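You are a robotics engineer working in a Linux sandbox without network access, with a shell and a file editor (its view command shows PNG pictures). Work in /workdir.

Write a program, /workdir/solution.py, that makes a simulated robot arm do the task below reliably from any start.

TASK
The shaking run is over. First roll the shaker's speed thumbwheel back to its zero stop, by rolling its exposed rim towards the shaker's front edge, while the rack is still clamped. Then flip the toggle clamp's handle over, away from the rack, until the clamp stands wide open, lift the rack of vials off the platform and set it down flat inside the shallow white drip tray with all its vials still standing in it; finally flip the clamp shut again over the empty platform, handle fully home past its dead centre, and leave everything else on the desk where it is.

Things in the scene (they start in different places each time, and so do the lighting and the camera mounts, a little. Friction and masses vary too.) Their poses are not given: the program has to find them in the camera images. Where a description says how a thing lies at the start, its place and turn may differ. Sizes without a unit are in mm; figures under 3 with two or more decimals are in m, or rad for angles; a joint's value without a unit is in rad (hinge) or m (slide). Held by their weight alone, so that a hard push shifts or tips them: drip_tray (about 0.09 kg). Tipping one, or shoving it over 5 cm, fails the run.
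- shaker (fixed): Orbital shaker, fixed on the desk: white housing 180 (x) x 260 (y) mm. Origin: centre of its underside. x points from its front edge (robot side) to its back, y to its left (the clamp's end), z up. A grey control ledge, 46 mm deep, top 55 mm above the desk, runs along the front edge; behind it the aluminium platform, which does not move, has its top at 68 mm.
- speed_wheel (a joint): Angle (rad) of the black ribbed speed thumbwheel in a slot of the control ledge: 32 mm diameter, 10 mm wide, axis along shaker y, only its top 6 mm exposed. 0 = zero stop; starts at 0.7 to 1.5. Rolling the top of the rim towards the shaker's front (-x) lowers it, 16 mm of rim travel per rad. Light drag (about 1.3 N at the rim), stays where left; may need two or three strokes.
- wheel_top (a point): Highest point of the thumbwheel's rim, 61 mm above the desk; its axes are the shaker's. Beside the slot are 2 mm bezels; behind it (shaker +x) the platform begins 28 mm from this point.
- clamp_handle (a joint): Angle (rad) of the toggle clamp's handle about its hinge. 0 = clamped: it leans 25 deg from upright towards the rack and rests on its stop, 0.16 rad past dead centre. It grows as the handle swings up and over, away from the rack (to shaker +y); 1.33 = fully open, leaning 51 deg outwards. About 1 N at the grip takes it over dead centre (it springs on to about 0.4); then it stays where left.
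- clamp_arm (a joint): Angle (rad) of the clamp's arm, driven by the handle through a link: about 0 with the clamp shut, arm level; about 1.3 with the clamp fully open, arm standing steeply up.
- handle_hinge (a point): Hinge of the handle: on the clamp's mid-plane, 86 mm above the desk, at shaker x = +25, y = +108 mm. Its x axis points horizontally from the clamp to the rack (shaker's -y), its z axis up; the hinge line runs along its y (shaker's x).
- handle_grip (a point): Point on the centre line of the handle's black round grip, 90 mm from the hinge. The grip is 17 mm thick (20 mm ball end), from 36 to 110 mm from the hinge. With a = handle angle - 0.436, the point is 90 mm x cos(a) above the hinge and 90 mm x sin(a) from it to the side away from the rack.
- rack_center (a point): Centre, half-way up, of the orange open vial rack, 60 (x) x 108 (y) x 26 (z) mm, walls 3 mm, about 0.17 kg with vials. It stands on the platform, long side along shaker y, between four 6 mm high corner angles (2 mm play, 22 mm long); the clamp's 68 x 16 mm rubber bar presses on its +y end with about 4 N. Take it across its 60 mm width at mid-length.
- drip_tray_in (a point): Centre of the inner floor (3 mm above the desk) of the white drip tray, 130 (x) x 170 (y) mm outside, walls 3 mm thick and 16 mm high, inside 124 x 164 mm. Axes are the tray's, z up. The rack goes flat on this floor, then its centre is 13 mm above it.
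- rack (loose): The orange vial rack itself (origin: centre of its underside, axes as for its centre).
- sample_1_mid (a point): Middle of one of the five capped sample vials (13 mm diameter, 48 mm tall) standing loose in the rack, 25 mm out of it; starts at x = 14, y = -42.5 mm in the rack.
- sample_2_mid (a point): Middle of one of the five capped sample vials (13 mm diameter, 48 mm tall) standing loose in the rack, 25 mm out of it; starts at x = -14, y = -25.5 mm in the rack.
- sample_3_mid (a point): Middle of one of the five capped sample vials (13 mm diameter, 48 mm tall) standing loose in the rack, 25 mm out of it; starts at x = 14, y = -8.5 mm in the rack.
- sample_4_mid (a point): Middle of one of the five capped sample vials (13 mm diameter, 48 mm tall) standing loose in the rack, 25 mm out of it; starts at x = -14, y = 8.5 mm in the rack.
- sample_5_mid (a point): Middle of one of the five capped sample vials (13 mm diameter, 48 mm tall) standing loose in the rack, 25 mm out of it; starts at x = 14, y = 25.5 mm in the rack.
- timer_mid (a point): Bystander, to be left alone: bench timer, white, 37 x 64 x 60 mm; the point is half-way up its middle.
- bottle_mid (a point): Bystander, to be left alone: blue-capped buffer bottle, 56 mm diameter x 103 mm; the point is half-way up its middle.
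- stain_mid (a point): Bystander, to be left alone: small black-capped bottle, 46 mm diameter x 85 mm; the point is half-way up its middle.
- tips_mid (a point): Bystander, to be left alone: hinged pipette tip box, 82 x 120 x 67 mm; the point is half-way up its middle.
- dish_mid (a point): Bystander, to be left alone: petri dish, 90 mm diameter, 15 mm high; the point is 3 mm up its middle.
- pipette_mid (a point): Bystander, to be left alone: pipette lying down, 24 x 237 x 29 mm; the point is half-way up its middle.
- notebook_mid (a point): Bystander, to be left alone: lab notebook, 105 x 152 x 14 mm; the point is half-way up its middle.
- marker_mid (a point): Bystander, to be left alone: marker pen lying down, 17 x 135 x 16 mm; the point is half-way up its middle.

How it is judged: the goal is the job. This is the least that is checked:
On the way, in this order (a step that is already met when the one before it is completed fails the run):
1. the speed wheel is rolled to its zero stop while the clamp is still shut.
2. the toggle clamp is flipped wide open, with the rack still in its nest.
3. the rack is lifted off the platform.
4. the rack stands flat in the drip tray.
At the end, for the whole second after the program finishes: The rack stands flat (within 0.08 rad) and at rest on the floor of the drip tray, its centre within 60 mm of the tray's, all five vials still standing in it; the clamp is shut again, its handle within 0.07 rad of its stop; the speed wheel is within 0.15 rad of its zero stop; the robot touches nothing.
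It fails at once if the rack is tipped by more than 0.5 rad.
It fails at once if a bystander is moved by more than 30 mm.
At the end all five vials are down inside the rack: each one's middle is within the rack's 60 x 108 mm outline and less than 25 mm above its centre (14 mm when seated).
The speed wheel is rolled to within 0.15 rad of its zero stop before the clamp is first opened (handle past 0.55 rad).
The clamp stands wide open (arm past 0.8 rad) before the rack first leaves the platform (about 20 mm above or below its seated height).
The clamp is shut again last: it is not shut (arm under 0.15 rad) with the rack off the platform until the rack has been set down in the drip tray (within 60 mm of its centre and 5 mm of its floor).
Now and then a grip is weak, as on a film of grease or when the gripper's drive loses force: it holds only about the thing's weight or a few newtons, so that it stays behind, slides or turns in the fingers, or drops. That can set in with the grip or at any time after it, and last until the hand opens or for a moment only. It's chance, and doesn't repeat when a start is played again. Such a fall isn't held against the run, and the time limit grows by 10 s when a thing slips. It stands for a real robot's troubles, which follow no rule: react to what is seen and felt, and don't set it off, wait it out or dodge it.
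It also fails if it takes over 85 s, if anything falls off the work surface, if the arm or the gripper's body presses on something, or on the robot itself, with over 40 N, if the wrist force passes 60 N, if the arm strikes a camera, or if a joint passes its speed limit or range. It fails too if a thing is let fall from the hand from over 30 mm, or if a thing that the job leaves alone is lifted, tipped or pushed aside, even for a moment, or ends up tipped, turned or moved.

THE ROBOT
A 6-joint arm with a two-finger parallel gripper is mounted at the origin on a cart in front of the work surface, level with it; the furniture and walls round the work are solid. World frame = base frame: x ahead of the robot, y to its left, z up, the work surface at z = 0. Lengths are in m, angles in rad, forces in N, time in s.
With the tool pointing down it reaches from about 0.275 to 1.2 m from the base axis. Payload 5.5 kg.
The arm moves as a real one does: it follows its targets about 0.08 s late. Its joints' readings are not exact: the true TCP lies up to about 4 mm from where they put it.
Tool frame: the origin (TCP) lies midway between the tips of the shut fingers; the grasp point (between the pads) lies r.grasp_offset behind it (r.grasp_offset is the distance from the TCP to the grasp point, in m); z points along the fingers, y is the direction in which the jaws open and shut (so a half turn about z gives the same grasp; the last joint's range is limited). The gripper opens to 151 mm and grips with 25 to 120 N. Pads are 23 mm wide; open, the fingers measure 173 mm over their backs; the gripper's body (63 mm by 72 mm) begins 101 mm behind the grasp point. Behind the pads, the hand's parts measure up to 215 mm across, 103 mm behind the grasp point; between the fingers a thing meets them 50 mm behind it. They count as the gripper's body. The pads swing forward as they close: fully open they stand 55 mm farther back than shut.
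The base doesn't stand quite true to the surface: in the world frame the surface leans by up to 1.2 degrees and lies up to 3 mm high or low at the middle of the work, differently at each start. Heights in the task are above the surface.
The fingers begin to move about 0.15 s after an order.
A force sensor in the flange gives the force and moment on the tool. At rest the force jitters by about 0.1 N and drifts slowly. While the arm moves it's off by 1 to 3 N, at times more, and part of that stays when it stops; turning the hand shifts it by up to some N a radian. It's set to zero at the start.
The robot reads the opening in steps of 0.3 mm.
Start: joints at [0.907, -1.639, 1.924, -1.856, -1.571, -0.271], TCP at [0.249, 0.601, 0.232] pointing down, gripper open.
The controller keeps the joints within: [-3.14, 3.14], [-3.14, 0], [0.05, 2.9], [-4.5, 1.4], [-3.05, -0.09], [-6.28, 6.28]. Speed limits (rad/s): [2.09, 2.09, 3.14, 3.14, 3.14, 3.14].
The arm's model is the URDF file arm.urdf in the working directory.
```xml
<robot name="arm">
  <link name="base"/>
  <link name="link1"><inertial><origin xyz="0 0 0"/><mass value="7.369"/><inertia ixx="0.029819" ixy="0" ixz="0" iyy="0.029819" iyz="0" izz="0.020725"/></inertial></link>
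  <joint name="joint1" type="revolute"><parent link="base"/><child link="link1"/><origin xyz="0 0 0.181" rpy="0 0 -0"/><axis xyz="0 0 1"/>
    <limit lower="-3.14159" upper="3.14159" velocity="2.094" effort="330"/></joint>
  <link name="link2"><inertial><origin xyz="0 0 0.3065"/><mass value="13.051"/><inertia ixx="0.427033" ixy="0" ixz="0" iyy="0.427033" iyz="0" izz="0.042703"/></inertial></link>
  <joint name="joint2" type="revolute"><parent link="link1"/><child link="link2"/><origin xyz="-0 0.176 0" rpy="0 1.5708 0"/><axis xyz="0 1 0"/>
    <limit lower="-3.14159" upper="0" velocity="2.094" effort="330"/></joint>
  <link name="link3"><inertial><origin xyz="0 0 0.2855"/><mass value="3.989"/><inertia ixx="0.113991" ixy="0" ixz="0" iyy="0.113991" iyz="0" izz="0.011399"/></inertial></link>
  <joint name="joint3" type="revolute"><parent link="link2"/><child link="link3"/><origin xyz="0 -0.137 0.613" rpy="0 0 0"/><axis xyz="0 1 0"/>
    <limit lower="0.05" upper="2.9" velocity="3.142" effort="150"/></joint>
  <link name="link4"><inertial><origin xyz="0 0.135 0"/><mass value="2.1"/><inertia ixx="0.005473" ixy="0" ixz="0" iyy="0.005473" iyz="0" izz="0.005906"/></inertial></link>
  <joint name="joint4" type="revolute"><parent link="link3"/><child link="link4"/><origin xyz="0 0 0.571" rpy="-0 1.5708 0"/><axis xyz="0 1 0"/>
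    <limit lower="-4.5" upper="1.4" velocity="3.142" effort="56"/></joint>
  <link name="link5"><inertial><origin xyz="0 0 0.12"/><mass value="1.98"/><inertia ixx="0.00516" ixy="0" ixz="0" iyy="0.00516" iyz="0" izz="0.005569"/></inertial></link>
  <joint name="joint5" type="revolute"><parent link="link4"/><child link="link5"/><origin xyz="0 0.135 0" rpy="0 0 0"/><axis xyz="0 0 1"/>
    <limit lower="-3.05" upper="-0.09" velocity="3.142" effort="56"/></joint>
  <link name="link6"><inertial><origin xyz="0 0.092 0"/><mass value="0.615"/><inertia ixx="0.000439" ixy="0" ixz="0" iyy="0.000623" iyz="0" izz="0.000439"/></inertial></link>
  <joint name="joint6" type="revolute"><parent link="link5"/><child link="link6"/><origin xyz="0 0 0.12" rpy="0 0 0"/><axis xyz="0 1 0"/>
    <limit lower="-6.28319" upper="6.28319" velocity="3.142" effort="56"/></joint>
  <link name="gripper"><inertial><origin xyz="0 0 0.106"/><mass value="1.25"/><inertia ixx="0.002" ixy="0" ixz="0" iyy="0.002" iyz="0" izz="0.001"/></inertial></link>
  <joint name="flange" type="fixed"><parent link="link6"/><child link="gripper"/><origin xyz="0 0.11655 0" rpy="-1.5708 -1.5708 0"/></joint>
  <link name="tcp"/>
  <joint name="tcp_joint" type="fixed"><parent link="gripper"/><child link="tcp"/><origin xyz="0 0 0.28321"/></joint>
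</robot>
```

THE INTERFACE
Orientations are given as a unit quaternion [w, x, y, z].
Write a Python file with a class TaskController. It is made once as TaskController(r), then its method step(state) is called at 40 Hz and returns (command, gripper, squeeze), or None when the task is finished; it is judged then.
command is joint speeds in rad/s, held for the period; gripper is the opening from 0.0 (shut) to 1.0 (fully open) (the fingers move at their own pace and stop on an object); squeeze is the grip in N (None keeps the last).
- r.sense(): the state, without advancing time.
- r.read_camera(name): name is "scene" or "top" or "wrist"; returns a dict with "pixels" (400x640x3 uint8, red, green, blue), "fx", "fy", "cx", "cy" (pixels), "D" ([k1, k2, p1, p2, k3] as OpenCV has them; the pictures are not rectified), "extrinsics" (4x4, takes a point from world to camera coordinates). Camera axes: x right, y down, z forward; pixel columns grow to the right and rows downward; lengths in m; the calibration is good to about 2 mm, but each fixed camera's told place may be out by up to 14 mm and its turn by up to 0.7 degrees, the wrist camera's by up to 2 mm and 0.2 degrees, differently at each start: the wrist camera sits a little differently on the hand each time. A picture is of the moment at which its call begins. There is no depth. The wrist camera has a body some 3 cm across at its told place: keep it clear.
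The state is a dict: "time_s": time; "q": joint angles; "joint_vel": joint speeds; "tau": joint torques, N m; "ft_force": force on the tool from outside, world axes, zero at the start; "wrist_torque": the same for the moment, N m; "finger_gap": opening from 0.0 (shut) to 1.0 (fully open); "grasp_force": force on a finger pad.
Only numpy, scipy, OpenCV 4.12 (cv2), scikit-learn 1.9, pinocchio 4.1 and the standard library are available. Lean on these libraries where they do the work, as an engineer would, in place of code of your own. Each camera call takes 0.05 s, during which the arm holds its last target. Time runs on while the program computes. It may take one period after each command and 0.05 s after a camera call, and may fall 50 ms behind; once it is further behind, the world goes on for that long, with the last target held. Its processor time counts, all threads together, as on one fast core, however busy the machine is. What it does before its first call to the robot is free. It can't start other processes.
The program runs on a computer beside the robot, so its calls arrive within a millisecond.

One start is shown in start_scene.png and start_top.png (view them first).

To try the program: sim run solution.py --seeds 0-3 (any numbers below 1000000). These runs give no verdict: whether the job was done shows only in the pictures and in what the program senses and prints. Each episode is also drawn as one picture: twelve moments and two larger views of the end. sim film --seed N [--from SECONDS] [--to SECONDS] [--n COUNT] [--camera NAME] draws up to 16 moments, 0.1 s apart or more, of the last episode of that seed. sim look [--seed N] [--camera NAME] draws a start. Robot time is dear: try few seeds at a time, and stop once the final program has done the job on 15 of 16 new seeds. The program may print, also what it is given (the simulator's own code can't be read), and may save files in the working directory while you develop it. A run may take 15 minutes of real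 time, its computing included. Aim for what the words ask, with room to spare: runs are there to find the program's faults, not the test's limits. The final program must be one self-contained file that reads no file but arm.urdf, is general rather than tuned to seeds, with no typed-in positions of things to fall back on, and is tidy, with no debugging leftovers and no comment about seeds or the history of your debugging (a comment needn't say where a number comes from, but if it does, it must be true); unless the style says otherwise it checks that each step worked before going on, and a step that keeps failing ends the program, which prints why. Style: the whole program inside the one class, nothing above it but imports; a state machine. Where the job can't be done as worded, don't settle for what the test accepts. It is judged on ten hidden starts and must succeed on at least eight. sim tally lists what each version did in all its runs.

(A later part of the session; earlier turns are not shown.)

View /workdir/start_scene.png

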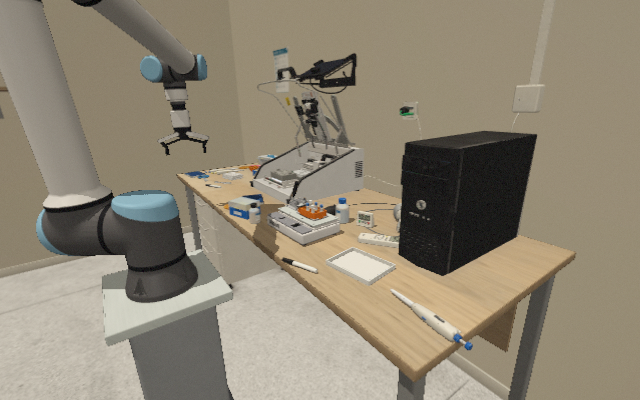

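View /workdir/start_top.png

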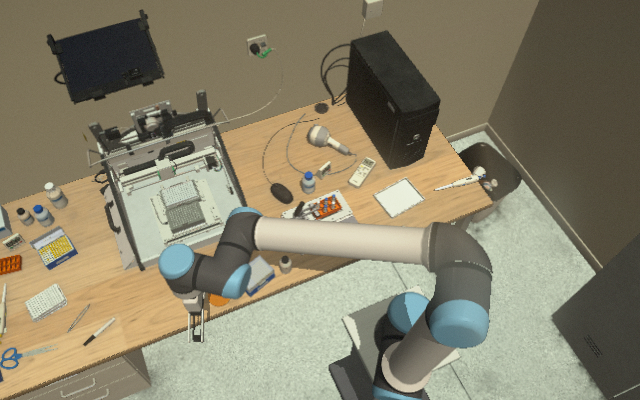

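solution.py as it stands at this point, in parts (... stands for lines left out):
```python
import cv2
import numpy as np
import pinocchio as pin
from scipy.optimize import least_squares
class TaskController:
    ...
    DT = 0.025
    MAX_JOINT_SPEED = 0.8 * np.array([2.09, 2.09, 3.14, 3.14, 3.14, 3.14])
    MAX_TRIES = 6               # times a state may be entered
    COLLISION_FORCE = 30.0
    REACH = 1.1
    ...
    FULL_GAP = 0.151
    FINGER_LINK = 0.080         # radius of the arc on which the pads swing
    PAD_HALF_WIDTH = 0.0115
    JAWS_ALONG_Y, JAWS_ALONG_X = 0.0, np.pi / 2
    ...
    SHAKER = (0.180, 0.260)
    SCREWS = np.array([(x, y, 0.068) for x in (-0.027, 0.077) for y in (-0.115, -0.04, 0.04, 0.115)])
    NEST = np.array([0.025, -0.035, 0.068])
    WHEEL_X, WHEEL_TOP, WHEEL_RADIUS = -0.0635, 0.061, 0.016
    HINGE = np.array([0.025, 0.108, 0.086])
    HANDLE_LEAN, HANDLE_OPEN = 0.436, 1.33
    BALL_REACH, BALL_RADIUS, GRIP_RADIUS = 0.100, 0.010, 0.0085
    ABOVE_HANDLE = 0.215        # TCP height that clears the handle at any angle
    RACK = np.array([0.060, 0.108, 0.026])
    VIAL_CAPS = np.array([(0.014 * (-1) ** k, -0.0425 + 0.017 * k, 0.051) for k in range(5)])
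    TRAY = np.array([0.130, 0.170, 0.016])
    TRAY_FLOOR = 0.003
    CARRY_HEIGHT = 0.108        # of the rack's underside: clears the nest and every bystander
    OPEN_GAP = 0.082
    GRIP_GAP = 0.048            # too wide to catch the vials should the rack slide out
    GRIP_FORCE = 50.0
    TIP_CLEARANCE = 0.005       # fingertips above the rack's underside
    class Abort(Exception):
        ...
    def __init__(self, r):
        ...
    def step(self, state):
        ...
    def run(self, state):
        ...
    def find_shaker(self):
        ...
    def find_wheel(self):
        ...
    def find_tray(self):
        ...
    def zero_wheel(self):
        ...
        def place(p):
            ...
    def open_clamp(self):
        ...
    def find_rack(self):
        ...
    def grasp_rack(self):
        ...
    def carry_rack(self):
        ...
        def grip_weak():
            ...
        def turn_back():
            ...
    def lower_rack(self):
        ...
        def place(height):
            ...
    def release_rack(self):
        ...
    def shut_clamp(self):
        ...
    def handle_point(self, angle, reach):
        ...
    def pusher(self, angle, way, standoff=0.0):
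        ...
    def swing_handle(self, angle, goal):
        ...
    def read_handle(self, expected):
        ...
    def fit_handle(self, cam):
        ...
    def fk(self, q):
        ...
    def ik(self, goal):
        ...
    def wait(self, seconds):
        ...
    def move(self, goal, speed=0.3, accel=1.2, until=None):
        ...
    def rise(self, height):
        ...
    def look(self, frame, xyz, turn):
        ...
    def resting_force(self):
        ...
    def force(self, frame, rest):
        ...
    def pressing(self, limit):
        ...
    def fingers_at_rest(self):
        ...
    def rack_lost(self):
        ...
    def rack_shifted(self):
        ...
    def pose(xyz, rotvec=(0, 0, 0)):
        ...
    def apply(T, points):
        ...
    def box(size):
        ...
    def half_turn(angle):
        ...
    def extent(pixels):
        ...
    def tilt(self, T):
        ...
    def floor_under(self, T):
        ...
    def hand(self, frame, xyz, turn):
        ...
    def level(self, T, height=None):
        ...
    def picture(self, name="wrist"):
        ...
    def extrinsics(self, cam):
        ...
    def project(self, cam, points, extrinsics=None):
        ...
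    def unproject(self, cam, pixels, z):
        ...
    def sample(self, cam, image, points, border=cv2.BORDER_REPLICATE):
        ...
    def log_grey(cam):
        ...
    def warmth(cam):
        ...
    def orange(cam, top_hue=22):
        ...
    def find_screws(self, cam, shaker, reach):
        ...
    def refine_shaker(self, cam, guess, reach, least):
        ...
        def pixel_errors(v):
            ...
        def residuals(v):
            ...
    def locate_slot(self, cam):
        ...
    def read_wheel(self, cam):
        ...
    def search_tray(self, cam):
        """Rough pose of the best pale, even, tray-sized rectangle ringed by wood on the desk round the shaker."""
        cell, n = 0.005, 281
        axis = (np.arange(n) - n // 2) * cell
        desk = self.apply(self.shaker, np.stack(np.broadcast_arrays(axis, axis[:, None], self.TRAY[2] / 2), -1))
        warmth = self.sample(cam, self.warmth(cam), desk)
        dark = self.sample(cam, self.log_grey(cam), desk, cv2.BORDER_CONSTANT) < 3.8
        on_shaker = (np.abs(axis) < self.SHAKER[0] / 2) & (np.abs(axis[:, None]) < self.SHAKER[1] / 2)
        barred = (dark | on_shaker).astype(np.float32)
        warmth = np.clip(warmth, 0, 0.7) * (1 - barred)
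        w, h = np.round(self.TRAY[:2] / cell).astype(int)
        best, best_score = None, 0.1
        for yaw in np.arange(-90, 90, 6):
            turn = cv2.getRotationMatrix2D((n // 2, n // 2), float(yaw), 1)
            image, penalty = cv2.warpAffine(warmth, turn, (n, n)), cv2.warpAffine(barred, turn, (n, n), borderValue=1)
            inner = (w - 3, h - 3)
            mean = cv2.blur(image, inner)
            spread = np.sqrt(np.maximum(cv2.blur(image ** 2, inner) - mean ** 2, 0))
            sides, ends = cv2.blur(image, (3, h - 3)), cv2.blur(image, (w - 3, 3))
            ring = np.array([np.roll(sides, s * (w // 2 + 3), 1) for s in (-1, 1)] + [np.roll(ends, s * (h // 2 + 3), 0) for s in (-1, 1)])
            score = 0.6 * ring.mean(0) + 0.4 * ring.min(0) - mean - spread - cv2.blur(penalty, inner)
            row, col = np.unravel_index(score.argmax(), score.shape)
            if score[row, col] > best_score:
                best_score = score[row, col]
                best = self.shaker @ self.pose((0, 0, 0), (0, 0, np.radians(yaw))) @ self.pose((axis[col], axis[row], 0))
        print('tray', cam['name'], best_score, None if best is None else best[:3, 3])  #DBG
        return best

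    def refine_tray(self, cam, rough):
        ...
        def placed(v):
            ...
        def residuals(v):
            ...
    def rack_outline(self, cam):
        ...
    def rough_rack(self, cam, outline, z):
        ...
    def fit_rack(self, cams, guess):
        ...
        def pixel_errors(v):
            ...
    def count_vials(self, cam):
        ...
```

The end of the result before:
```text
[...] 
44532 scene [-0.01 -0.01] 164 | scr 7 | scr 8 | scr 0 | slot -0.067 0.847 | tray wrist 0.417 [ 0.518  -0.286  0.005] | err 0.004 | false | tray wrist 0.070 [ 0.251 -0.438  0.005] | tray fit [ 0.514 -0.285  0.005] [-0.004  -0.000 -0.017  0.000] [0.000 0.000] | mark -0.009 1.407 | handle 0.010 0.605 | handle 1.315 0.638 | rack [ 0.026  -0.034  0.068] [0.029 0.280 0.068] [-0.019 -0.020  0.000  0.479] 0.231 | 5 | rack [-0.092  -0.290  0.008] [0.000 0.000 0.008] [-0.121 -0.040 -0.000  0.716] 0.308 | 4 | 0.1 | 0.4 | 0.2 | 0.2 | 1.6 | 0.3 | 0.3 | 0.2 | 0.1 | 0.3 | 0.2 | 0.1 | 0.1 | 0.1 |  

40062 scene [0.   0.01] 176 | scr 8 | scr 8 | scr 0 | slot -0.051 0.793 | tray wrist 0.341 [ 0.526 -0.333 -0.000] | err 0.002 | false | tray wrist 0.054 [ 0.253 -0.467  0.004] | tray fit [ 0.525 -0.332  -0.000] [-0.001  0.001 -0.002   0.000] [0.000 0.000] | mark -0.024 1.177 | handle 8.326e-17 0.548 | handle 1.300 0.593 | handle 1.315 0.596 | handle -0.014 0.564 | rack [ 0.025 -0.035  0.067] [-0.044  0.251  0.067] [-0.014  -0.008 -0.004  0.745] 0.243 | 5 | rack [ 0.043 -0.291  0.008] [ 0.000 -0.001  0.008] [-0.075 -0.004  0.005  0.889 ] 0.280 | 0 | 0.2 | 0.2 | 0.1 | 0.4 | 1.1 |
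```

```bash
cd /workdir; python - <<'E'
s=open('solution.py').read()
s=s.replace("barred = (dark | on_shaker)","blue = warmth < -0.3\n        barred = (dark | blue | on_shaker)")
open('solution.py','w').write(s)
E
python dev/v10.py | grep -o "^[0-9]* \|tray wrist [0-9.]*" | tr '\n' ' '; cp solution.py dev/dbg.py
python - <<'E'
s=open('/workdir/solution.py').read()
s=''.join(l for l in s.splitlines(True) if '#DBG' not in l)
open('/workdir/solution.py','w').write(s)
E
awk 'length>125' solution.py; cat solution.py
```

```text
44967  tray wrist 0.302 tray wrist 0.114 tray wrist 0.319 35647  tray wrist 0.475 tray wrist 0.147 tray wrist 0.439 48277  tray wrist 0.464 tray wrist 0.077 57710  tray wrist 0.457 tray wrist 0.086 33810  tray wrist 0.357 tray wrist 0.048 60335  tray wrist 0.344 tray wrist 0.070 24884  tray wrist 0.425 tray wrist 0.124 41566  tray wrist 0.409 tray wrist 0.077 43059  tray wrist 0.467 tray wrist 0.107 42067  tray wrist 0.479 tray wrist 0.092 49124  tray wrist 0.339 tray wrist 0.052 44532  tray wrist 0.417 tray wrist 0.070 40062  tray wrist 0.341 tray wrist 0.054         ring = sum(f(t) * (a / np.linalg.norm(a, axis=1, keepdims=True))[:, None] for f, a in ((np.cos, across), (np.sin, along)))
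        grip = self.sample(cam, grey, self.apply(self.shaker, self.handle_point(angles[:, None], np.linspace(0.045, 0.105, 10))))
            ring = np.array([np.roll(sides, s * (w // 2 + 3), 1) for s in (-1, 1)] + [np.roll(ends, s * (h // 2 + 3), 0) for s in (-1, 1)])
        return max(np.count_nonzero(self.sample(cam, orange, self.apply(self.rack, spots * (s, s, 1))).min(1) < 128) for s in (1, -1))
import cv2
import numpy as np
import pinocchio as pin
from scipy.optimize import least_squares


class TaskController:
    """Zero the shaker's speed wheel, open its clamp, move the vial rack to the drip tray, shut the clamp.

    A state machine: each state is a generator that yields one joint target per control period
    and returns the next state (None when the job is done). Poses are 4x4 matrices in the world frame.
    """

    DT = 0.025
    MAX_JOINT_SPEED = 0.8 * np.array([2.09, 2.09, 3.14, 3.14, 3.14, 3.14])
    MAX_TRIES = 6               # times a state may be entered
    COLLISION_FORCE = 30.0
    REACH = 1.1

    # Hand. Its turn is the angle of the tool's x axis (the camera's side) in the frame worked in.
    FULL_GAP = 0.151
    FINGER_LINK = 0.080         # radius of the arc on which the pads swing
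    PAD_HALF_WIDTH = 0.0115
    JAWS_ALONG_Y, JAWS_ALONG_X = 0.0, np.pi / 2

    # Features of the shaker, in its own frame.
    SHAKER = (0.180, 0.260)
    SCREWS = np.array([(x, y, 0.068) for x in (-0.027, 0.077) for y in (-0.115, -0.04, 0.04, 0.115)])
    NEST = np.array([0.025, -0.035, 0.068])
    WHEEL_X, WHEEL_TOP, WHEEL_RADIUS = -0.0635, 0.061, 0.016
    HINGE = np.array([0.025, 0.108, 0.086])
    HANDLE_LEAN, HANDLE_OPEN = 0.436, 1.33
    BALL_REACH, BALL_RADIUS, GRIP_RADIUS = 0.100, 0.010, 0.0085
    ABOVE_HANDLE = 0.215        # TCP height that clears the handle at any angle

    RACK = np.array([0.060, 0.108, 0.026])
    VIAL_CAPS = np.array([(0.014 * (-1) ** k, -0.0425 + 0.017 * k, 0.051) for k in range(5)])
    TRAY = np.array([0.130, 0.170, 0.016])
    TRAY_FLOOR = 0.003
    CARRY_HEIGHT = 0.108        # of the rack's underside: clears the nest and every bystander
    OPEN_GAP = 0.082
    GRIP_GAP = 0.048            # too wide to catch the vials should the rack slide out
    GRIP_FORCE = 50.0
    TIP_CLEARANCE = 0.005       # fingertips above the rack's underside

    class Abort(Exception):
        """The job cannot go on."""

    def __init__(self, r):
        cv2.setNumThreads(1)
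        self.r = r
        self.model = pin.buildModelFromUrdf("arm.urdf")
        self.data = self.model.createData()
        self.tcp_id = self.model.getFrameId("tcp")
        self.now = r.sense()
        self.q = np.array(self.now["q"], float)
        self.gap = 0.0
        self.mount = np.eye(4)      # correction to the wrist camera's told pose
        self.screw_views = []
        self.shaker = self.tray = self.rack = None
        self.wheel_y = self.wheel_angle = self.shut_reading = None
        self.grasp = self.held_view = None
        self.tries = {}
        self.machine = self.run(self.find_shaker)

    def step(self, state):
        self.now = state
        target = next(self.machine, None)
        if target is None:
            return None
        speed = (target - self.q) / self.DT
        speed /= max(1.0, np.max(np.abs(speed) / self.MAX_JOINT_SPEED))
        self.q = self.q + speed * self.DT
        return speed, self.gap / self.FULL_GAP, self.GRIP_FORCE

    def run(self, state):
        try:
            while state is not None:
                name = state.__name__
                self.tries[name] = self.tries.get(name, 0) + 1
                if self.tries[name] > self.MAX_TRIES:
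                    raise self.Abort(f"it has not worked in {self.MAX_TRIES} tries")
                state = yield from state()
        except self.Abort as reason:
            print(f"Stopped in {name}: {reason}.")
        yield from self.wait(0.2)

    # ------------------------------------------------------------------ states

    def find_shaker(self):
        """Spot the orange rack from a fixed camera, then fit the platform's screws from above."""
        cam = self.picture("scene" if self.tries["find_shaker"] % 2 else "top")
        outline = self.rack_outline(cam)
        if outline is None:
            return self.find_shaker
        spot = self.unproject(cam, outline.mean(0), self.NEST[2] + self.RACK[2] / 2)[0]
        if np.linalg.norm(spot) > self.REACH:
            return self.find_shaker
        x = spot[0] - 0.02 * self.tries["find_shaker"]
        cam = yield from self.look(np.eye(4), (x, spot[1] - 0.01, 0.30), self.JAWS_ALONG_X)
        outline = self.rack_outline(cam)
        if outline is None:
            return self.find_shaker
        guess = self.rough_rack(cam, outline, self.NEST[2]) @ self.pose(-self.NEST)
        if not self.refine_shaker(cam, guess, reach=0.015, least=5):
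            return self.find_shaker
        return self.find_wheel

    def find_wheel(self):
        """Look again with the hand turned, which also calibrates the camera's mount, and find the wheel's slot."""
        x = -0.07 + 0.01 * self.tries["find_wheel"]
        cam = yield from self.look(self.shaker, (x, -0.02, self.ABOVE_HANDLE), self.JAWS_ALONG_Y)
        if not self.refine_shaker(cam, self.shaker, reach=0.006, least=4):
            return self.find_wheel
        self.wheel_y = self.locate_slot(cam)
        return self.find_wheel if self.wheel_y is None else self.find_tray

    def find_tray(self):
        """Spot the tray from high over the shaker (or from the scene camera), then measure it from straight above."""
        if self.tries["find_tray"] % 2:
            cam = yield from self.look(np.eye(4), self.shaker[:3, 3] + (-0.05, 0, 0.5), self.JAWS_ALONG_Y)
        else:
            cam = self.picture("scene")
        rough = self.search_tray(cam)
        if rough is None:
            return self.find_tray
        cam = yield from self.look(np.eye(4), (rough[0, 3] - 0.07, rough[1, 3], 0.26), self.JAWS_ALONG_Y)
        rough = self.search_tray(cam)
        self.tray = None if rough is None else self.refine_tray(cam, rough)
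        if self.tray is None:
            return self.find_tray
        yield from self.move(self.hand(self.shaker, (self.WHEEL_X, self.wheel_y, 0.13), self.JAWS_ALONG_Y))
        return self.zero_wheel

    def zero_wheel(self):
        """One stroke of the shut fingertips over the rim. Done when the index mark is on top and stays there."""
        def place(p):
            return self.hand(self.shaker, p, self.JAWS_ALONG_Y)

        first = self.tries["zero_wheel"] == 1
        p = np.array([self.WHEEL_X + 0.008, self.wheel_y, self.WHEEL_TOP + (0.006 if first else 0.003)])
        yield from self.move(place(p))
        rest = yield from self.resting_force()
        while self.force(self.shaker, rest)[2] < 2.0:
            if p[2] < self.WHEEL_TOP - 0.006:
                raise self.Abort("no wheel felt under the fingertips")
            p[2] -= 0.005 * self.DT
            yield self.ik(place(p))
        touch = self.apply(np.linalg.inv(self.shaker), self.fk(self.now["q"])[:3, 3])[2]
        while p[0] > self.WHEEL_X - 0.008:
            p[0] -= 0.014 * self.DT
            p[2] += np.clip(0.0004 * (self.force(self.shaker, rest)[2] - 6.0), -0.003, 0.01) * self.DT
            yield self.ik(place(p))
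        yield from self.wait(0.1)
        yield from self.move(place(p + (0, 0, 0.005)))
        cam = yield from self.look(self.shaker, (self.WHEEL_X - 0.03, self.wheel_y, 0.072), self.JAWS_ALONG_Y)
        before, self.wheel_angle = self.wheel_angle, self.read_wheel(cam)
        if before is None or self.wheel_angle is None:
            return self.zero_wheel
        if abs(self.wheel_angle) > 0.13 or abs(self.wheel_angle - before) > 0.04:
            return self.zero_wheel
        self.shaker = self.shaker @ self.pose((0, 0, touch - self.WHEEL_TOP))
        self.tray = self.level(self.tray, 0.0)
        self.rack = self.shaker @ self.pose(self.NEST)
        yield from self.rise(self.ABOVE_HANDLE)
        return self.open_clamp

    def open_clamp(self):
        first = self.tries["open_clamp"] == 1
        angle = yield from self.read_handle(0.0 if first else self.HANDLE_OPEN)
        if first:
            self.shut_reading = angle
        if angle > self.HANDLE_OPEN - 0.1:
            return self.find_rack
        yield from self.swing_handle(angle, self.HANDLE_OPEN)
        return self.open_clamp

    def find_rack(self):
        """Measure the rack from two sides, wherever it now stands, and decide whether it has to be picked up."""
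        self.gap = self.OPEN_GAP
        height = 0.15
        for _ in range(4):
            frame = self.level(self.rack, self.floor_under(self.rack))
            cam = yield from self.look(frame, (0, -0.045, height), self.JAWS_ALONG_X)
            outline = self.rack_outline(cam)
            if outline is None:
                height = 0.3
                continue
            self.rack = self.rough_rack(cam, outline, frame[2, 3])
            if np.linalg.norm(self.rack[:2, 3] - frame[:2, 3]) < 0.02 and height < 0.3:
                break
            height = 0.15
        else:
            raise self.Abort("the rack cannot be found")
        side = yield from self.look(frame, (-0.09, -0.045, height), self.JAWS_ALONG_X)
        rack = self.fit_rack([cam, side], self.rack)
        if rack is None:
            return self.find_rack
        self.rack = rack
        if self.tilt(rack) > 0.45:
            raise self.Abort("the rack has tipped over")
        if max(self.count_vials(cam), self.count_vials(side)) < len(self.VIAL_CAPS):
            raise self.Abort("not all the vials stand in the rack")
        in_tray = np.linalg.inv(self.tray) @ rack
        corners = self.apply(in_tray, self.box(self.RACK))
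        within_walls = np.all(np.abs(corners[:, :2]) < self.TRAY[:2] / 2 - 0.001)
        if not within_walls or self.tilt(rack) > 0.09 or in_tray[2, 3] > 0.012:
            return self.grasp_rack
        return self.shut_clamp

    def grasp_rack(self):
        """Close gently across the rack's width at mid-length."""
        floor = self.floor_under(self.rack)
        x, y, z = self.apply(np.linalg.inv(self.shaker), self.rack[:3, 3])
        if self.tilt(self.rack) < 0.08 and abs(z - floor) < 0.01:
            seated = np.hypot(x - self.NEST[0], y - self.NEST[1]) < 0.005
            self.rack = self.level(self.rack, floor + (0.0 if seated else 0.003))
        else:
            lowest = self.apply(np.linalg.inv(self.shaker) @ self.rack, self.box(self.RACK))[:, 2].min()
            self.rack = self.pose((0, 0, np.clip(floor - lowest, 0.0, 0.005) + 0.002)) @ self.rack
        swing_back = self.FINGER_LINK - np.sqrt(self.FINGER_LINK ** 2 - (self.RACK[0] / 2) ** 2)
        yield from self.move(self.hand(self.rack, (0, 0, 0.065), self.JAWS_ALONG_X))
        goal = self.hand(self.rack, (0, 0, self.TIP_CLEARANCE - swing_back), self.JAWS_ALONG_X)
        if not (yield from self.move(goal, speed=0.05, until=self.pressing(6.0))):
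            yield from self.move(self.fk(self.now["q"]) @ self.pose((0, 0, -0.007)))
        self.grasp = np.linalg.inv(self.rack) @ self.fk(self.q)
        if self.grasp[2, 3] + swing_back < self.RACK[2] - 0.008:
            for gap in np.linspace(self.RACK[0] + 0.01, self.GRIP_GAP, 20):
                self.gap = gap
                yield self.q
            yield from self.fingers_at_rest()
        self.held_view = self.rack_outline(self.picture())
        if self.rack_lost() or self.held_view is None:
            print("The fingers missed the rack; trying again.")
            return self.release_rack
        return self.carry_rack

    def carry_rack(self):
        """Lift the rack and take it over the tray, checking on the way that it sits in the hand as it did."""
        def grip_weak():
            return self.now["grasp_force"] < 0.4 * self.GRIP_FORCE

        def turn_back():
            """Once under way, the tray is the nearest safe place for a rack that is still in the hand."""
            gone = np.linalg.norm(self.fk(self.q)[:2, 3] - self.rack[:2, 3])
            return self.rack_lost() or (grip_weak() and gone < 0.025)

        legs = [(self.pose((0, 0, 0.012)) @ self.rack, 0.04, 0.7, grip_weak),
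                (self.level(self.rack, self.CARRY_HEIGHT), 0.1, 0.7, grip_weak),
                (self.level(self.tray, self.CARRY_HEIGHT), 0.28, 1.2, turn_back)]
        for stop, speed, accel, trouble in legs:
            arrived = yield from self.move(stop @ self.grasp, speed, accel, until=trouble)
            self.rack = self.fk(self.q) @ np.linalg.inv(self.grasp)
            if arrived:
                yield from self.wait(0.1)
            if not arrived or self.rack_shifted():
                print("The grip on the rack is not sound; setting it down.")
                break
        return self.lower_rack

    def lower_rack(self):
        """Lower the rack onto whatever is under it until the wrist feels it land."""
        def place(height):
            return self.level(self.rack, height) @ self.grasp

        floor = self.floor_under(self.rack)
        height = self.apply(np.linalg.inv(self.shaker), self.rack[:3, 3])[2]
        hover = floor + 0.03
        free = not self.rack_lost()
        if free and height > hover:
            height, landed = hover, self.pressing(7.0)
            free = yield from self.move(place(hover), speed=0.1, accel=0.7, until=lambda: landed() or self.rack_lost())
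        if free:
            rest = yield from self.resting_force()
            while self.force(self.shaker, rest)[2] < 3.5 and height > floor - 0.012 and not self.rack_lost():
                height -= (0.02 if height > floor + 0.007 else 0.008) * self.DT
                yield self.ik(place(height))
        return self.release_rack

    def release_rack(self):
        self.gap = self.OPEN_GAP
        yield from self.fingers_at_rest()
        yield from self.move(self.fk(self.q) @ self.pose((0, 0, -0.07)), speed=0.12)
        return self.find_rack

    def shut_clamp(self):
        """Done when the handle looks as it did while it rested on its stop at the start."""
        self.gap = 0.0
        yield from self.rise(self.ABOVE_HANDLE)
        angle = yield from self.read_handle(self.HANDLE_OPEN if self.tries["shut_clamp"] == 1 else 0.0)
< truncated lines 295-428 >
        for q in self.wait(0.125):
            yield q
            readings.append(self.now["ft_force"])
        return np.mean(readings, axis=0)

    def force(self, frame, rest):
        return frame[:3, :3].T @ (self.now["ft_force"] - rest)

    def pressing(self, limit):
        """A test of whether the force on the hand has since changed by more than the limit."""
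        rest = self.now["ft_force"]
        return lambda: np.linalg.norm(self.now["ft_force"] - rest) > limit

    def fingers_at_rest(self):
        yield from self.wait(0.15)
        for _ in range(15):
            before = self.now["finger_gap"]
            yield from self.wait(0.1)
            if abs(self.now["finger_gap"] - before) * self.FULL_GAP < 0.0005:
                return

    def rack_lost(self):
        return abs(self.now["finger_gap"] * self.FULL_GAP - self.RACK[0]) > 0.005

    def rack_shifted(self):
        """The rack's outline, seen from the wrist, is no longer where it was when the fingers closed."""
        outline = self.rack_outline(self.picture())
        if outline is None or self.rack_lost():
            return True
        return np.abs(self.extent(outline) - self.extent(self.held_view)).mean() > 2.0

    # ------------------------------------------------------------------ geometry

    @staticmethod
    def pose(xyz, rotvec=(0, 0, 0)):
        T = np.eye(4)
        T[:3, :3] = pin.exp3(np.array(rotvec, float))
        T[:3, 3] = xyz
        return T

    @staticmethod
    def apply(T, points):
        return np.asarray(points, float) @ T[:3, :3].T + T[:3, 3]

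    @staticmethod
    def box(size):
        return np.array([(x, y, z) for x in (-0.5, 0.5) for y in (-0.5, 0.5) for z in (0, 1)]) * size

    @staticmethod
    def half_turn(angle):
        return (angle + np.pi / 2) % np.pi - np.pi / 2

    @staticmethod
    def extent(pixels):
        """How far a set of pixels reaches in each of 36 directions."""
        t = np.linspace(0, 2 * np.pi, 36, endpoint=False)
        return (pixels @ np.array([np.cos(t), np.sin(t)])).max(0)

    def tilt(self, T):
        return np.arccos(min(T[:3, 2] @ self.shaker[:3, 2], 1.0))

    def floor_under(self, T):
        """Height of the platform if the pose is over the shaker, else of the tray's floor."""
        x, y, _ = self.apply(np.linalg.inv(self.shaker), T[:3, 3])
        return self.NEST[2] if abs(x) < self.SHAKER[0] / 2 and abs(y) < self.SHAKER[1] / 2 else self.TRAY_FLOOR

    def hand(self, frame, xyz, turn):
        """TCP pose at xyz in the frame, pointing down."""
        return frame @ self.pose(xyz, (0, 0, turn)) @ np.diag([1.0, -1, -1, 1])

    def level(self, T, height=None):
        """The pose turned parallel to the desk and, if given, put at a height above it."""
        local = np.linalg.inv(self.shaker) @ T
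        xyz = (local[0, 3], local[1, 3], local[2, 3] if height is None else height)
        return self.shaker @ self.pose(xyz, (0, 0, np.arctan2(local[1, 0], local[0, 0])))

    # ------------------------------------------------------------------ cameras

    def picture(self, name="wrist"):
        """A camera's picture and calibration, with the haze taken off by making its darkest part black."""
        cam = dict(self.r.read_camera(name), name=name)
        haze = max(np.percentile(cam["pixels"][::4, ::4].mean(2), 1) - 5, 0)
        cam["pixels"] = np.clip((cam["pixels"] - np.float32(haze)) * (255 / (255 - haze)), 0, 255).astype(np.uint8)
        return cam

    def extrinsics(self, cam):
        return self.mount @ cam["extrinsics"] if cam["name"] == "wrist" else cam["extrinsics"]

    def project(self, cam, points, extrinsics=None):
        p = self.apply(self.extrinsics(cam) if extrinsics is None else extrinsics, points)
        xy = p[..., :2] / np.maximum(p[..., 2:], 1e-3)
        r2 = np.minimum((xy ** 2).sum(-1, keepdims=True), 3.0)
        return xy * (1 + cam["D"][0] * r2 + cam["D"][1] * r2 ** 2) * (cam["fx"], cam["fy"]) + (cam["cx"], cam["cy"])

    def unproject(self, cam, pixels, z):
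        K = np.array([[cam["fx"], 0, cam["cx"]], [0, cam["fy"], cam["cy"]], [0, 0, 1]])
        xy = cv2.undistortPoints(np.array(pixels, float).reshape(-1, 1, 2), K, cam["D"]).reshape(-1, 2)
        C = np.linalg.inv(self.extrinsics(cam))
        rays = np.c_[xy, np.ones(len(xy))] @ C[:3, :3].T
        return C[:3, 3] + rays * (z - C[2, 3]) / rays[:, 2:]

    def sample(self, cam, image, points, border=cv2.BORDER_REPLICATE):
        """Values of an image at a 2-D array of world points."""
        return cv2.remap(image, self.project(cam, points).astype(np.float32), None, cv2.INTER_LINEAR, borderMode=border)

    @staticmethod
    def log_grey(cam):
        return np.log(cv2.cvtColor(cam["pixels"], cv2.COLOR_RGB2GRAY).astype(np.float32) + 10)

    @staticmethod
    def warmth(cam):
        """Log ratio of red to blue: high on wood, low on white things, and the same in shadow."""
        rgb = cam["pixels"].astype(np.float32) + 8
        return np.log(rgb[..., 0] / rgb[..., 2])

    @staticmethod
    def orange(cam, top_hue=22):
        return cv2.inRange(cv2.cvtColor(cam["pixels"], cv2.COLOR_RGB2HSV), (2, 160, 50), (top_hue, 255, 255))

    # ------------------------------------------------------------------ seeing the shaker

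    def find_screws(self, cam, shaker, reach):
        """Rows (screw index, u, v) of the dark dots found within reach of where the pose puts the screws."""
        disc = cv2.getStructuringElement(cv2.MORPH_ELLIPSE, (11, 11))
        dots = cv2.GaussianBlur(cv2.morphologyEx(self.log_grey(cam), cv2.MORPH_BLACKHAT, disc), (0, 0), 1.3)
        offsets = np.linspace(-reach, reach, 13)
        shifts = np.array([[(x, y, 0)] for x in offsets for y in offsets])
        centre = self.SCREWS.mean(0)
        patterns = [self.apply(self.pose(centre, (0, 0, d / 0.12)), self.SCREWS - centre) + shifts for d in offsets]
        guesses = self.apply(shaker, np.concatenate(patterns))
        score = np.minimum(self.sample(cam, cv2.dilate(dots, np.ones((3, 3))), guesses), 0.35).sum(1)
        found = []
        for k, (u, v) in enumerate(np.round(self.project(cam, guesses[score.argmax()])).astype(int)):
            if not (10 <= u < dots.shape[1] - 10 and 10 <= v < dots.shape[0] - 10):
                continue
            j, i = np.unravel_index(dots[v - 4:v + 5, u - 4:u + 5].argmax(), (9, 9))
            u, v = u + i - 4, v + j - 4
            surround = dots[v - 5:v + 6:5, u - 5:u + 6:5].ravel()
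            if i in (0, 8) or j in (0, 8) or dots[v, u] < 0.15 or np.delete(surround, 4).max() > 0.5 * dots[v, u]:
                continue
            du, dv = (0.5 * (a - c) / (a - 2 * b + c) for a, b, c in (dots[v, u - 1:u + 2], dots[v - 1:v + 2, u]))
            found.append((k, u + du, v + dv))
        return np.array(found).reshape(-1, 3)

    def refine_shaker(self, cam, guess, reach, least):
        """Add a view of the screws and fit the shaker's pose and the camera's mount to all views so far."""
        found = self.find_screws(cam, guess, reach)
        if len(found) < least:
            return False
        views = self.screw_views + [(cam, found)]

        def pixel_errors(v):
            screws, mount = self.apply(self.pose(v[:3], v[3:6]), self.SCREWS), self.pose(v[6:9], v[9:])
            return np.concatenate([(self.project(c, screws[s[:, 0].astype(int)], mount @ c["extrinsics"]) - s[:, 1:]).ravel()
                                   for c, s in views])

        def residuals(v):
            return np.r_[pixel_errors(v) / 0.25, v[3:5] / 0.012, v[6:9] / 0.0012, v[9:] / 0.0025]

        start = np.r_[guess[:3, 3], pin.log3(guess[:3, :3].copy()), np.zeros(6)]
        v = least_squares(residuals, start, loss="soft_l1", x_scale=1e-3, ftol=1e-4, max_nfev=40).x
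        if np.abs(pixel_errors(v)).mean() > 0.6:
            return False
        self.screw_views = views
        self.shaker, self.mount = self.pose(v[:3], v[3:6]), self.pose(v[6:9], v[9:])
        return True

    def locate_slot(self, cam):
        """Shaker y of the wheel's slot, the one broad dark patch along the control ledge."""
        xs, ys = np.linspace(-0.01, 0.01, 21), np.arange(-0.125, 0.125, 0.0005)
        grid = np.stack(np.broadcast_arrays(self.WHEEL_X + xs[:, None], ys, 0.057), -1)
        profile = np.median(self.sample(cam, self.log_grey(cam), self.apply(self.shaker, grid)), axis=0)
        windows = np.lib.stride_tricks.sliding_window_view(profile, 53)
        score = np.minimum(windows[:, :7].mean(1), windows[:, -7:].mean(1)) - windows[:, 9:-9].mean(1)
        return ys[26 + score.argmax()] if score.max() > 0.2 else None

    def read_wheel(self, cam):
        """Angle of the wheel from its white index mark, or None while the mark is hidden in the housing."""
        angles = np.arange(-0.4, 0.7, 0.01)
        rim = np.stack(np.broadcast_arrays(self.WHEEL_X + self.WHEEL_RADIUS * np.sin(angles),
                                           self.wheel_y + np.linspace(-0.002, 0.002, 3)[:, None],
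                                           self.WHEEL_TOP + self.WHEEL_RADIUS * (np.cos(angles) - 1)), -1)
        profile = self.sample(cam, self.log_grey(cam), self.apply(self.shaker, rim)).mean(0)
        rise = profile - np.median(profile)
        return angles[rise > 0.6 * rise.max()].mean() if rise.max() > 0.6 else None

    # ------------------------------------------------------------------ seeing the tray

    def search_tray(self, cam):
        """Rough pose of the best pale, even, tray-sized rectangle ringed by wood on the desk round the shaker."""
        cell, n = 0.005, 281
        axis = (np.arange(n) - n // 2) * cell
        desk = self.apply(self.shaker, np.stack(np.broadcast_arrays(axis, axis[:, None], self.TRAY[2] / 2), -1))
        warmth = self.sample(cam, self.warmth(cam), desk)
        dark = self.sample(cam, self.log_grey(cam), desk, cv2.BORDER_CONSTANT) < 3.8
        on_shaker = (np.abs(axis) < self.SHAKER[0] / 2) & (np.abs(axis[:, None]) < self.SHAKER[1] / 2)
        blue = warmth < -0.3
        barred = (dark | blue | on_shaker).astype(np.float32)
        warmth = np.clip(warmth, 0, 0.7) * (1 - barred)
        w, h = np.round(self.TRAY[:2] / cell).astype(int)
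        best, best_score = None, 0.1
        for yaw in np.arange(-90, 90, 6):
            turn = cv2.getRotationMatrix2D((n // 2, n // 2), float(yaw), 1)
            image, penalty = cv2.warpAffine(warmth, turn, (n, n)), cv2.warpAffine(barred, turn, (n, n), borderValue=1)
            inner = (w - 3, h - 3)
            mean = cv2.blur(image, inner)
            spread = np.sqrt(np.maximum(cv2.blur(image ** 2, inner) - mean ** 2, 0))
            sides, ends = cv2.blur(image, (3, h - 3)), cv2.blur(image, (w - 3, 3))
            ring = np.array([np.roll(sides, s * (w // 2 + 3), 1) for s in (-1, 1)] + [np.roll(ends, s * (h // 2 + 3), 0) for s in (-1, 1)])
            score = 0.6 * ring.mean(0) + 0.4 * ring.min(0) - mean - spread - cv2.blur(penalty, inner)
            row, col = np.unravel_index(score.argmax(), score.shape)
            if score[row, col] > best_score:
                best_score = score[row, col]
                best = self.shaker @ self.pose((0, 0, 0), (0, 0, np.radians(yaw))) @ self.pose((axis[col], axis[row], 0))
        return best

    def refine_tray(self, cam, rough):
        """Fit the rim's rectangle to the steps from white to wood along its four sides."""
        normals = np.repeat([(1, 0, 0), (-1, 0, 0), (0, 1, 0), (0, -1, 0)], 15, axis=0)
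        along = np.tile(np.linspace(-0.4, 0.4, 15), 4)[:, None] * np.cross(normals, (0, 0, 1))
        rim = (normals / 2 + along + (0, 0, 1)) * self.TRAY
        offsets = np.arange(-0.02, 0.02, 0.0005)
        lines = self.apply(rough, rim[:, None] + offsets[:, None] * normals[:, None])
        steps = np.gradient(cv2.GaussianBlur(self.sample(cam, self.warmth(cam), lines), (13, 1), 2), axis=1)
        edge = lines[np.arange(len(rim)), steps.argmax(1)]

        def placed(v):
            return rough @ self.pose((v[0], v[1], 0), (0, 0, v[2]))

        def residuals(v):
            return ((self.apply(np.linalg.inv(placed(v)), edge) - rim) * normals).sum(1) - v[3]

        fit = least_squares(residuals, np.zeros(4), loss="soft_l1", f_scale=0.001)
        return placed(fit.x) if np.percentile(np.abs(fit.fun), 75) < 0.003 and abs(fit.x[3]) < 0.006 else None

    # ------------------------------------------------------------------ seeing the rack

    def rack_outline(self, cam):
        """Convex hull of the orange patch that has the most pixels of the rack's reddish hue."""
        near, square = cam["name"] == "wrist", np.ones((5, 5), np.uint8)
        core = self.orange(cam, top_hue=12)
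        _, labels = cv2.connectedComponents(cv2.dilate(self.orange(cam) if near else core, square))
        votes = np.bincount(labels[core > 0], minlength=1)
        if votes.max() < (200 if near else 20):
            return None
        redness = cam["pixels"].astype(np.float32) @ np.float32([1.0, -1.4, 0.4])
        inside = (labels == votes.argmax()) & (redness > np.maximum(0.45 * cv2.dilate(redness, square), 15))
        return cv2.convexHull(cv2.findNonZero(inside.astype(np.uint8)))[:, 0].astype(float) if inside.any() else None

    def rough_rack(self, cam, outline, z):
        """Pose of the rack if it stands level at world height z."""
        points = self.unproject(cam, outline, z + self.RACK[2])[:, :2].astype(np.float32)
        (x, y), (w, h), degrees = cv2.minAreaRect(points)
        return self.pose((x, y, z), (0, 0, self.half_turn(np.radians(degrees) + (0 if w < h else np.pi / 2))))

    def fit_rack(self, cams, guess):
        """Fit a box to the rack's outlines: both must reach equally far in every direction of each picture."""
        outlines = [self.rack_outline(cam) for cam in cams]
        if any(outline is None for outline in outlines):
            return None
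        guess = self.level(guess)

        def pixel_errors(v):
            corners = self.apply(guess @ self.pose(v[:3], v[3:6]), self.box(self.RACK))
            return np.concatenate([self.extent(self.project(cam, corners)) - self.extent(outline) - v[6]
                                   for cam, outline in zip(cams, outlines)])

        v = least_squares(lambda v: np.r_[pixel_errors(v), v[3:5] / 0.03, v[6]], np.zeros(7),
                          loss="soft_l1", x_scale=[1e-3] * 3 + [0.02] * 3 + [1], ftol=1e-4, max_nfev=40).x
        return guess @ self.pose(v[:3], v[3:6]) if np.abs(pixel_errors(v)).mean() < 2.0 else None

    def count_vials(self, cam):
        """Places in the rack at which a cap hides the orange, the rack being either way round."""
        spots = self.VIAL_CAPS[:, None] + np.linspace(-0.006, 0.006, 5)[:, None] * (1, 0, 0)
        orange = self.orange(cam)
        return max(np.count_nonzero(self.sample(cam, orange, self.apply(self.rack, spots * (s, s, 1))).min(1) < 128) for s in (1, -1))
```

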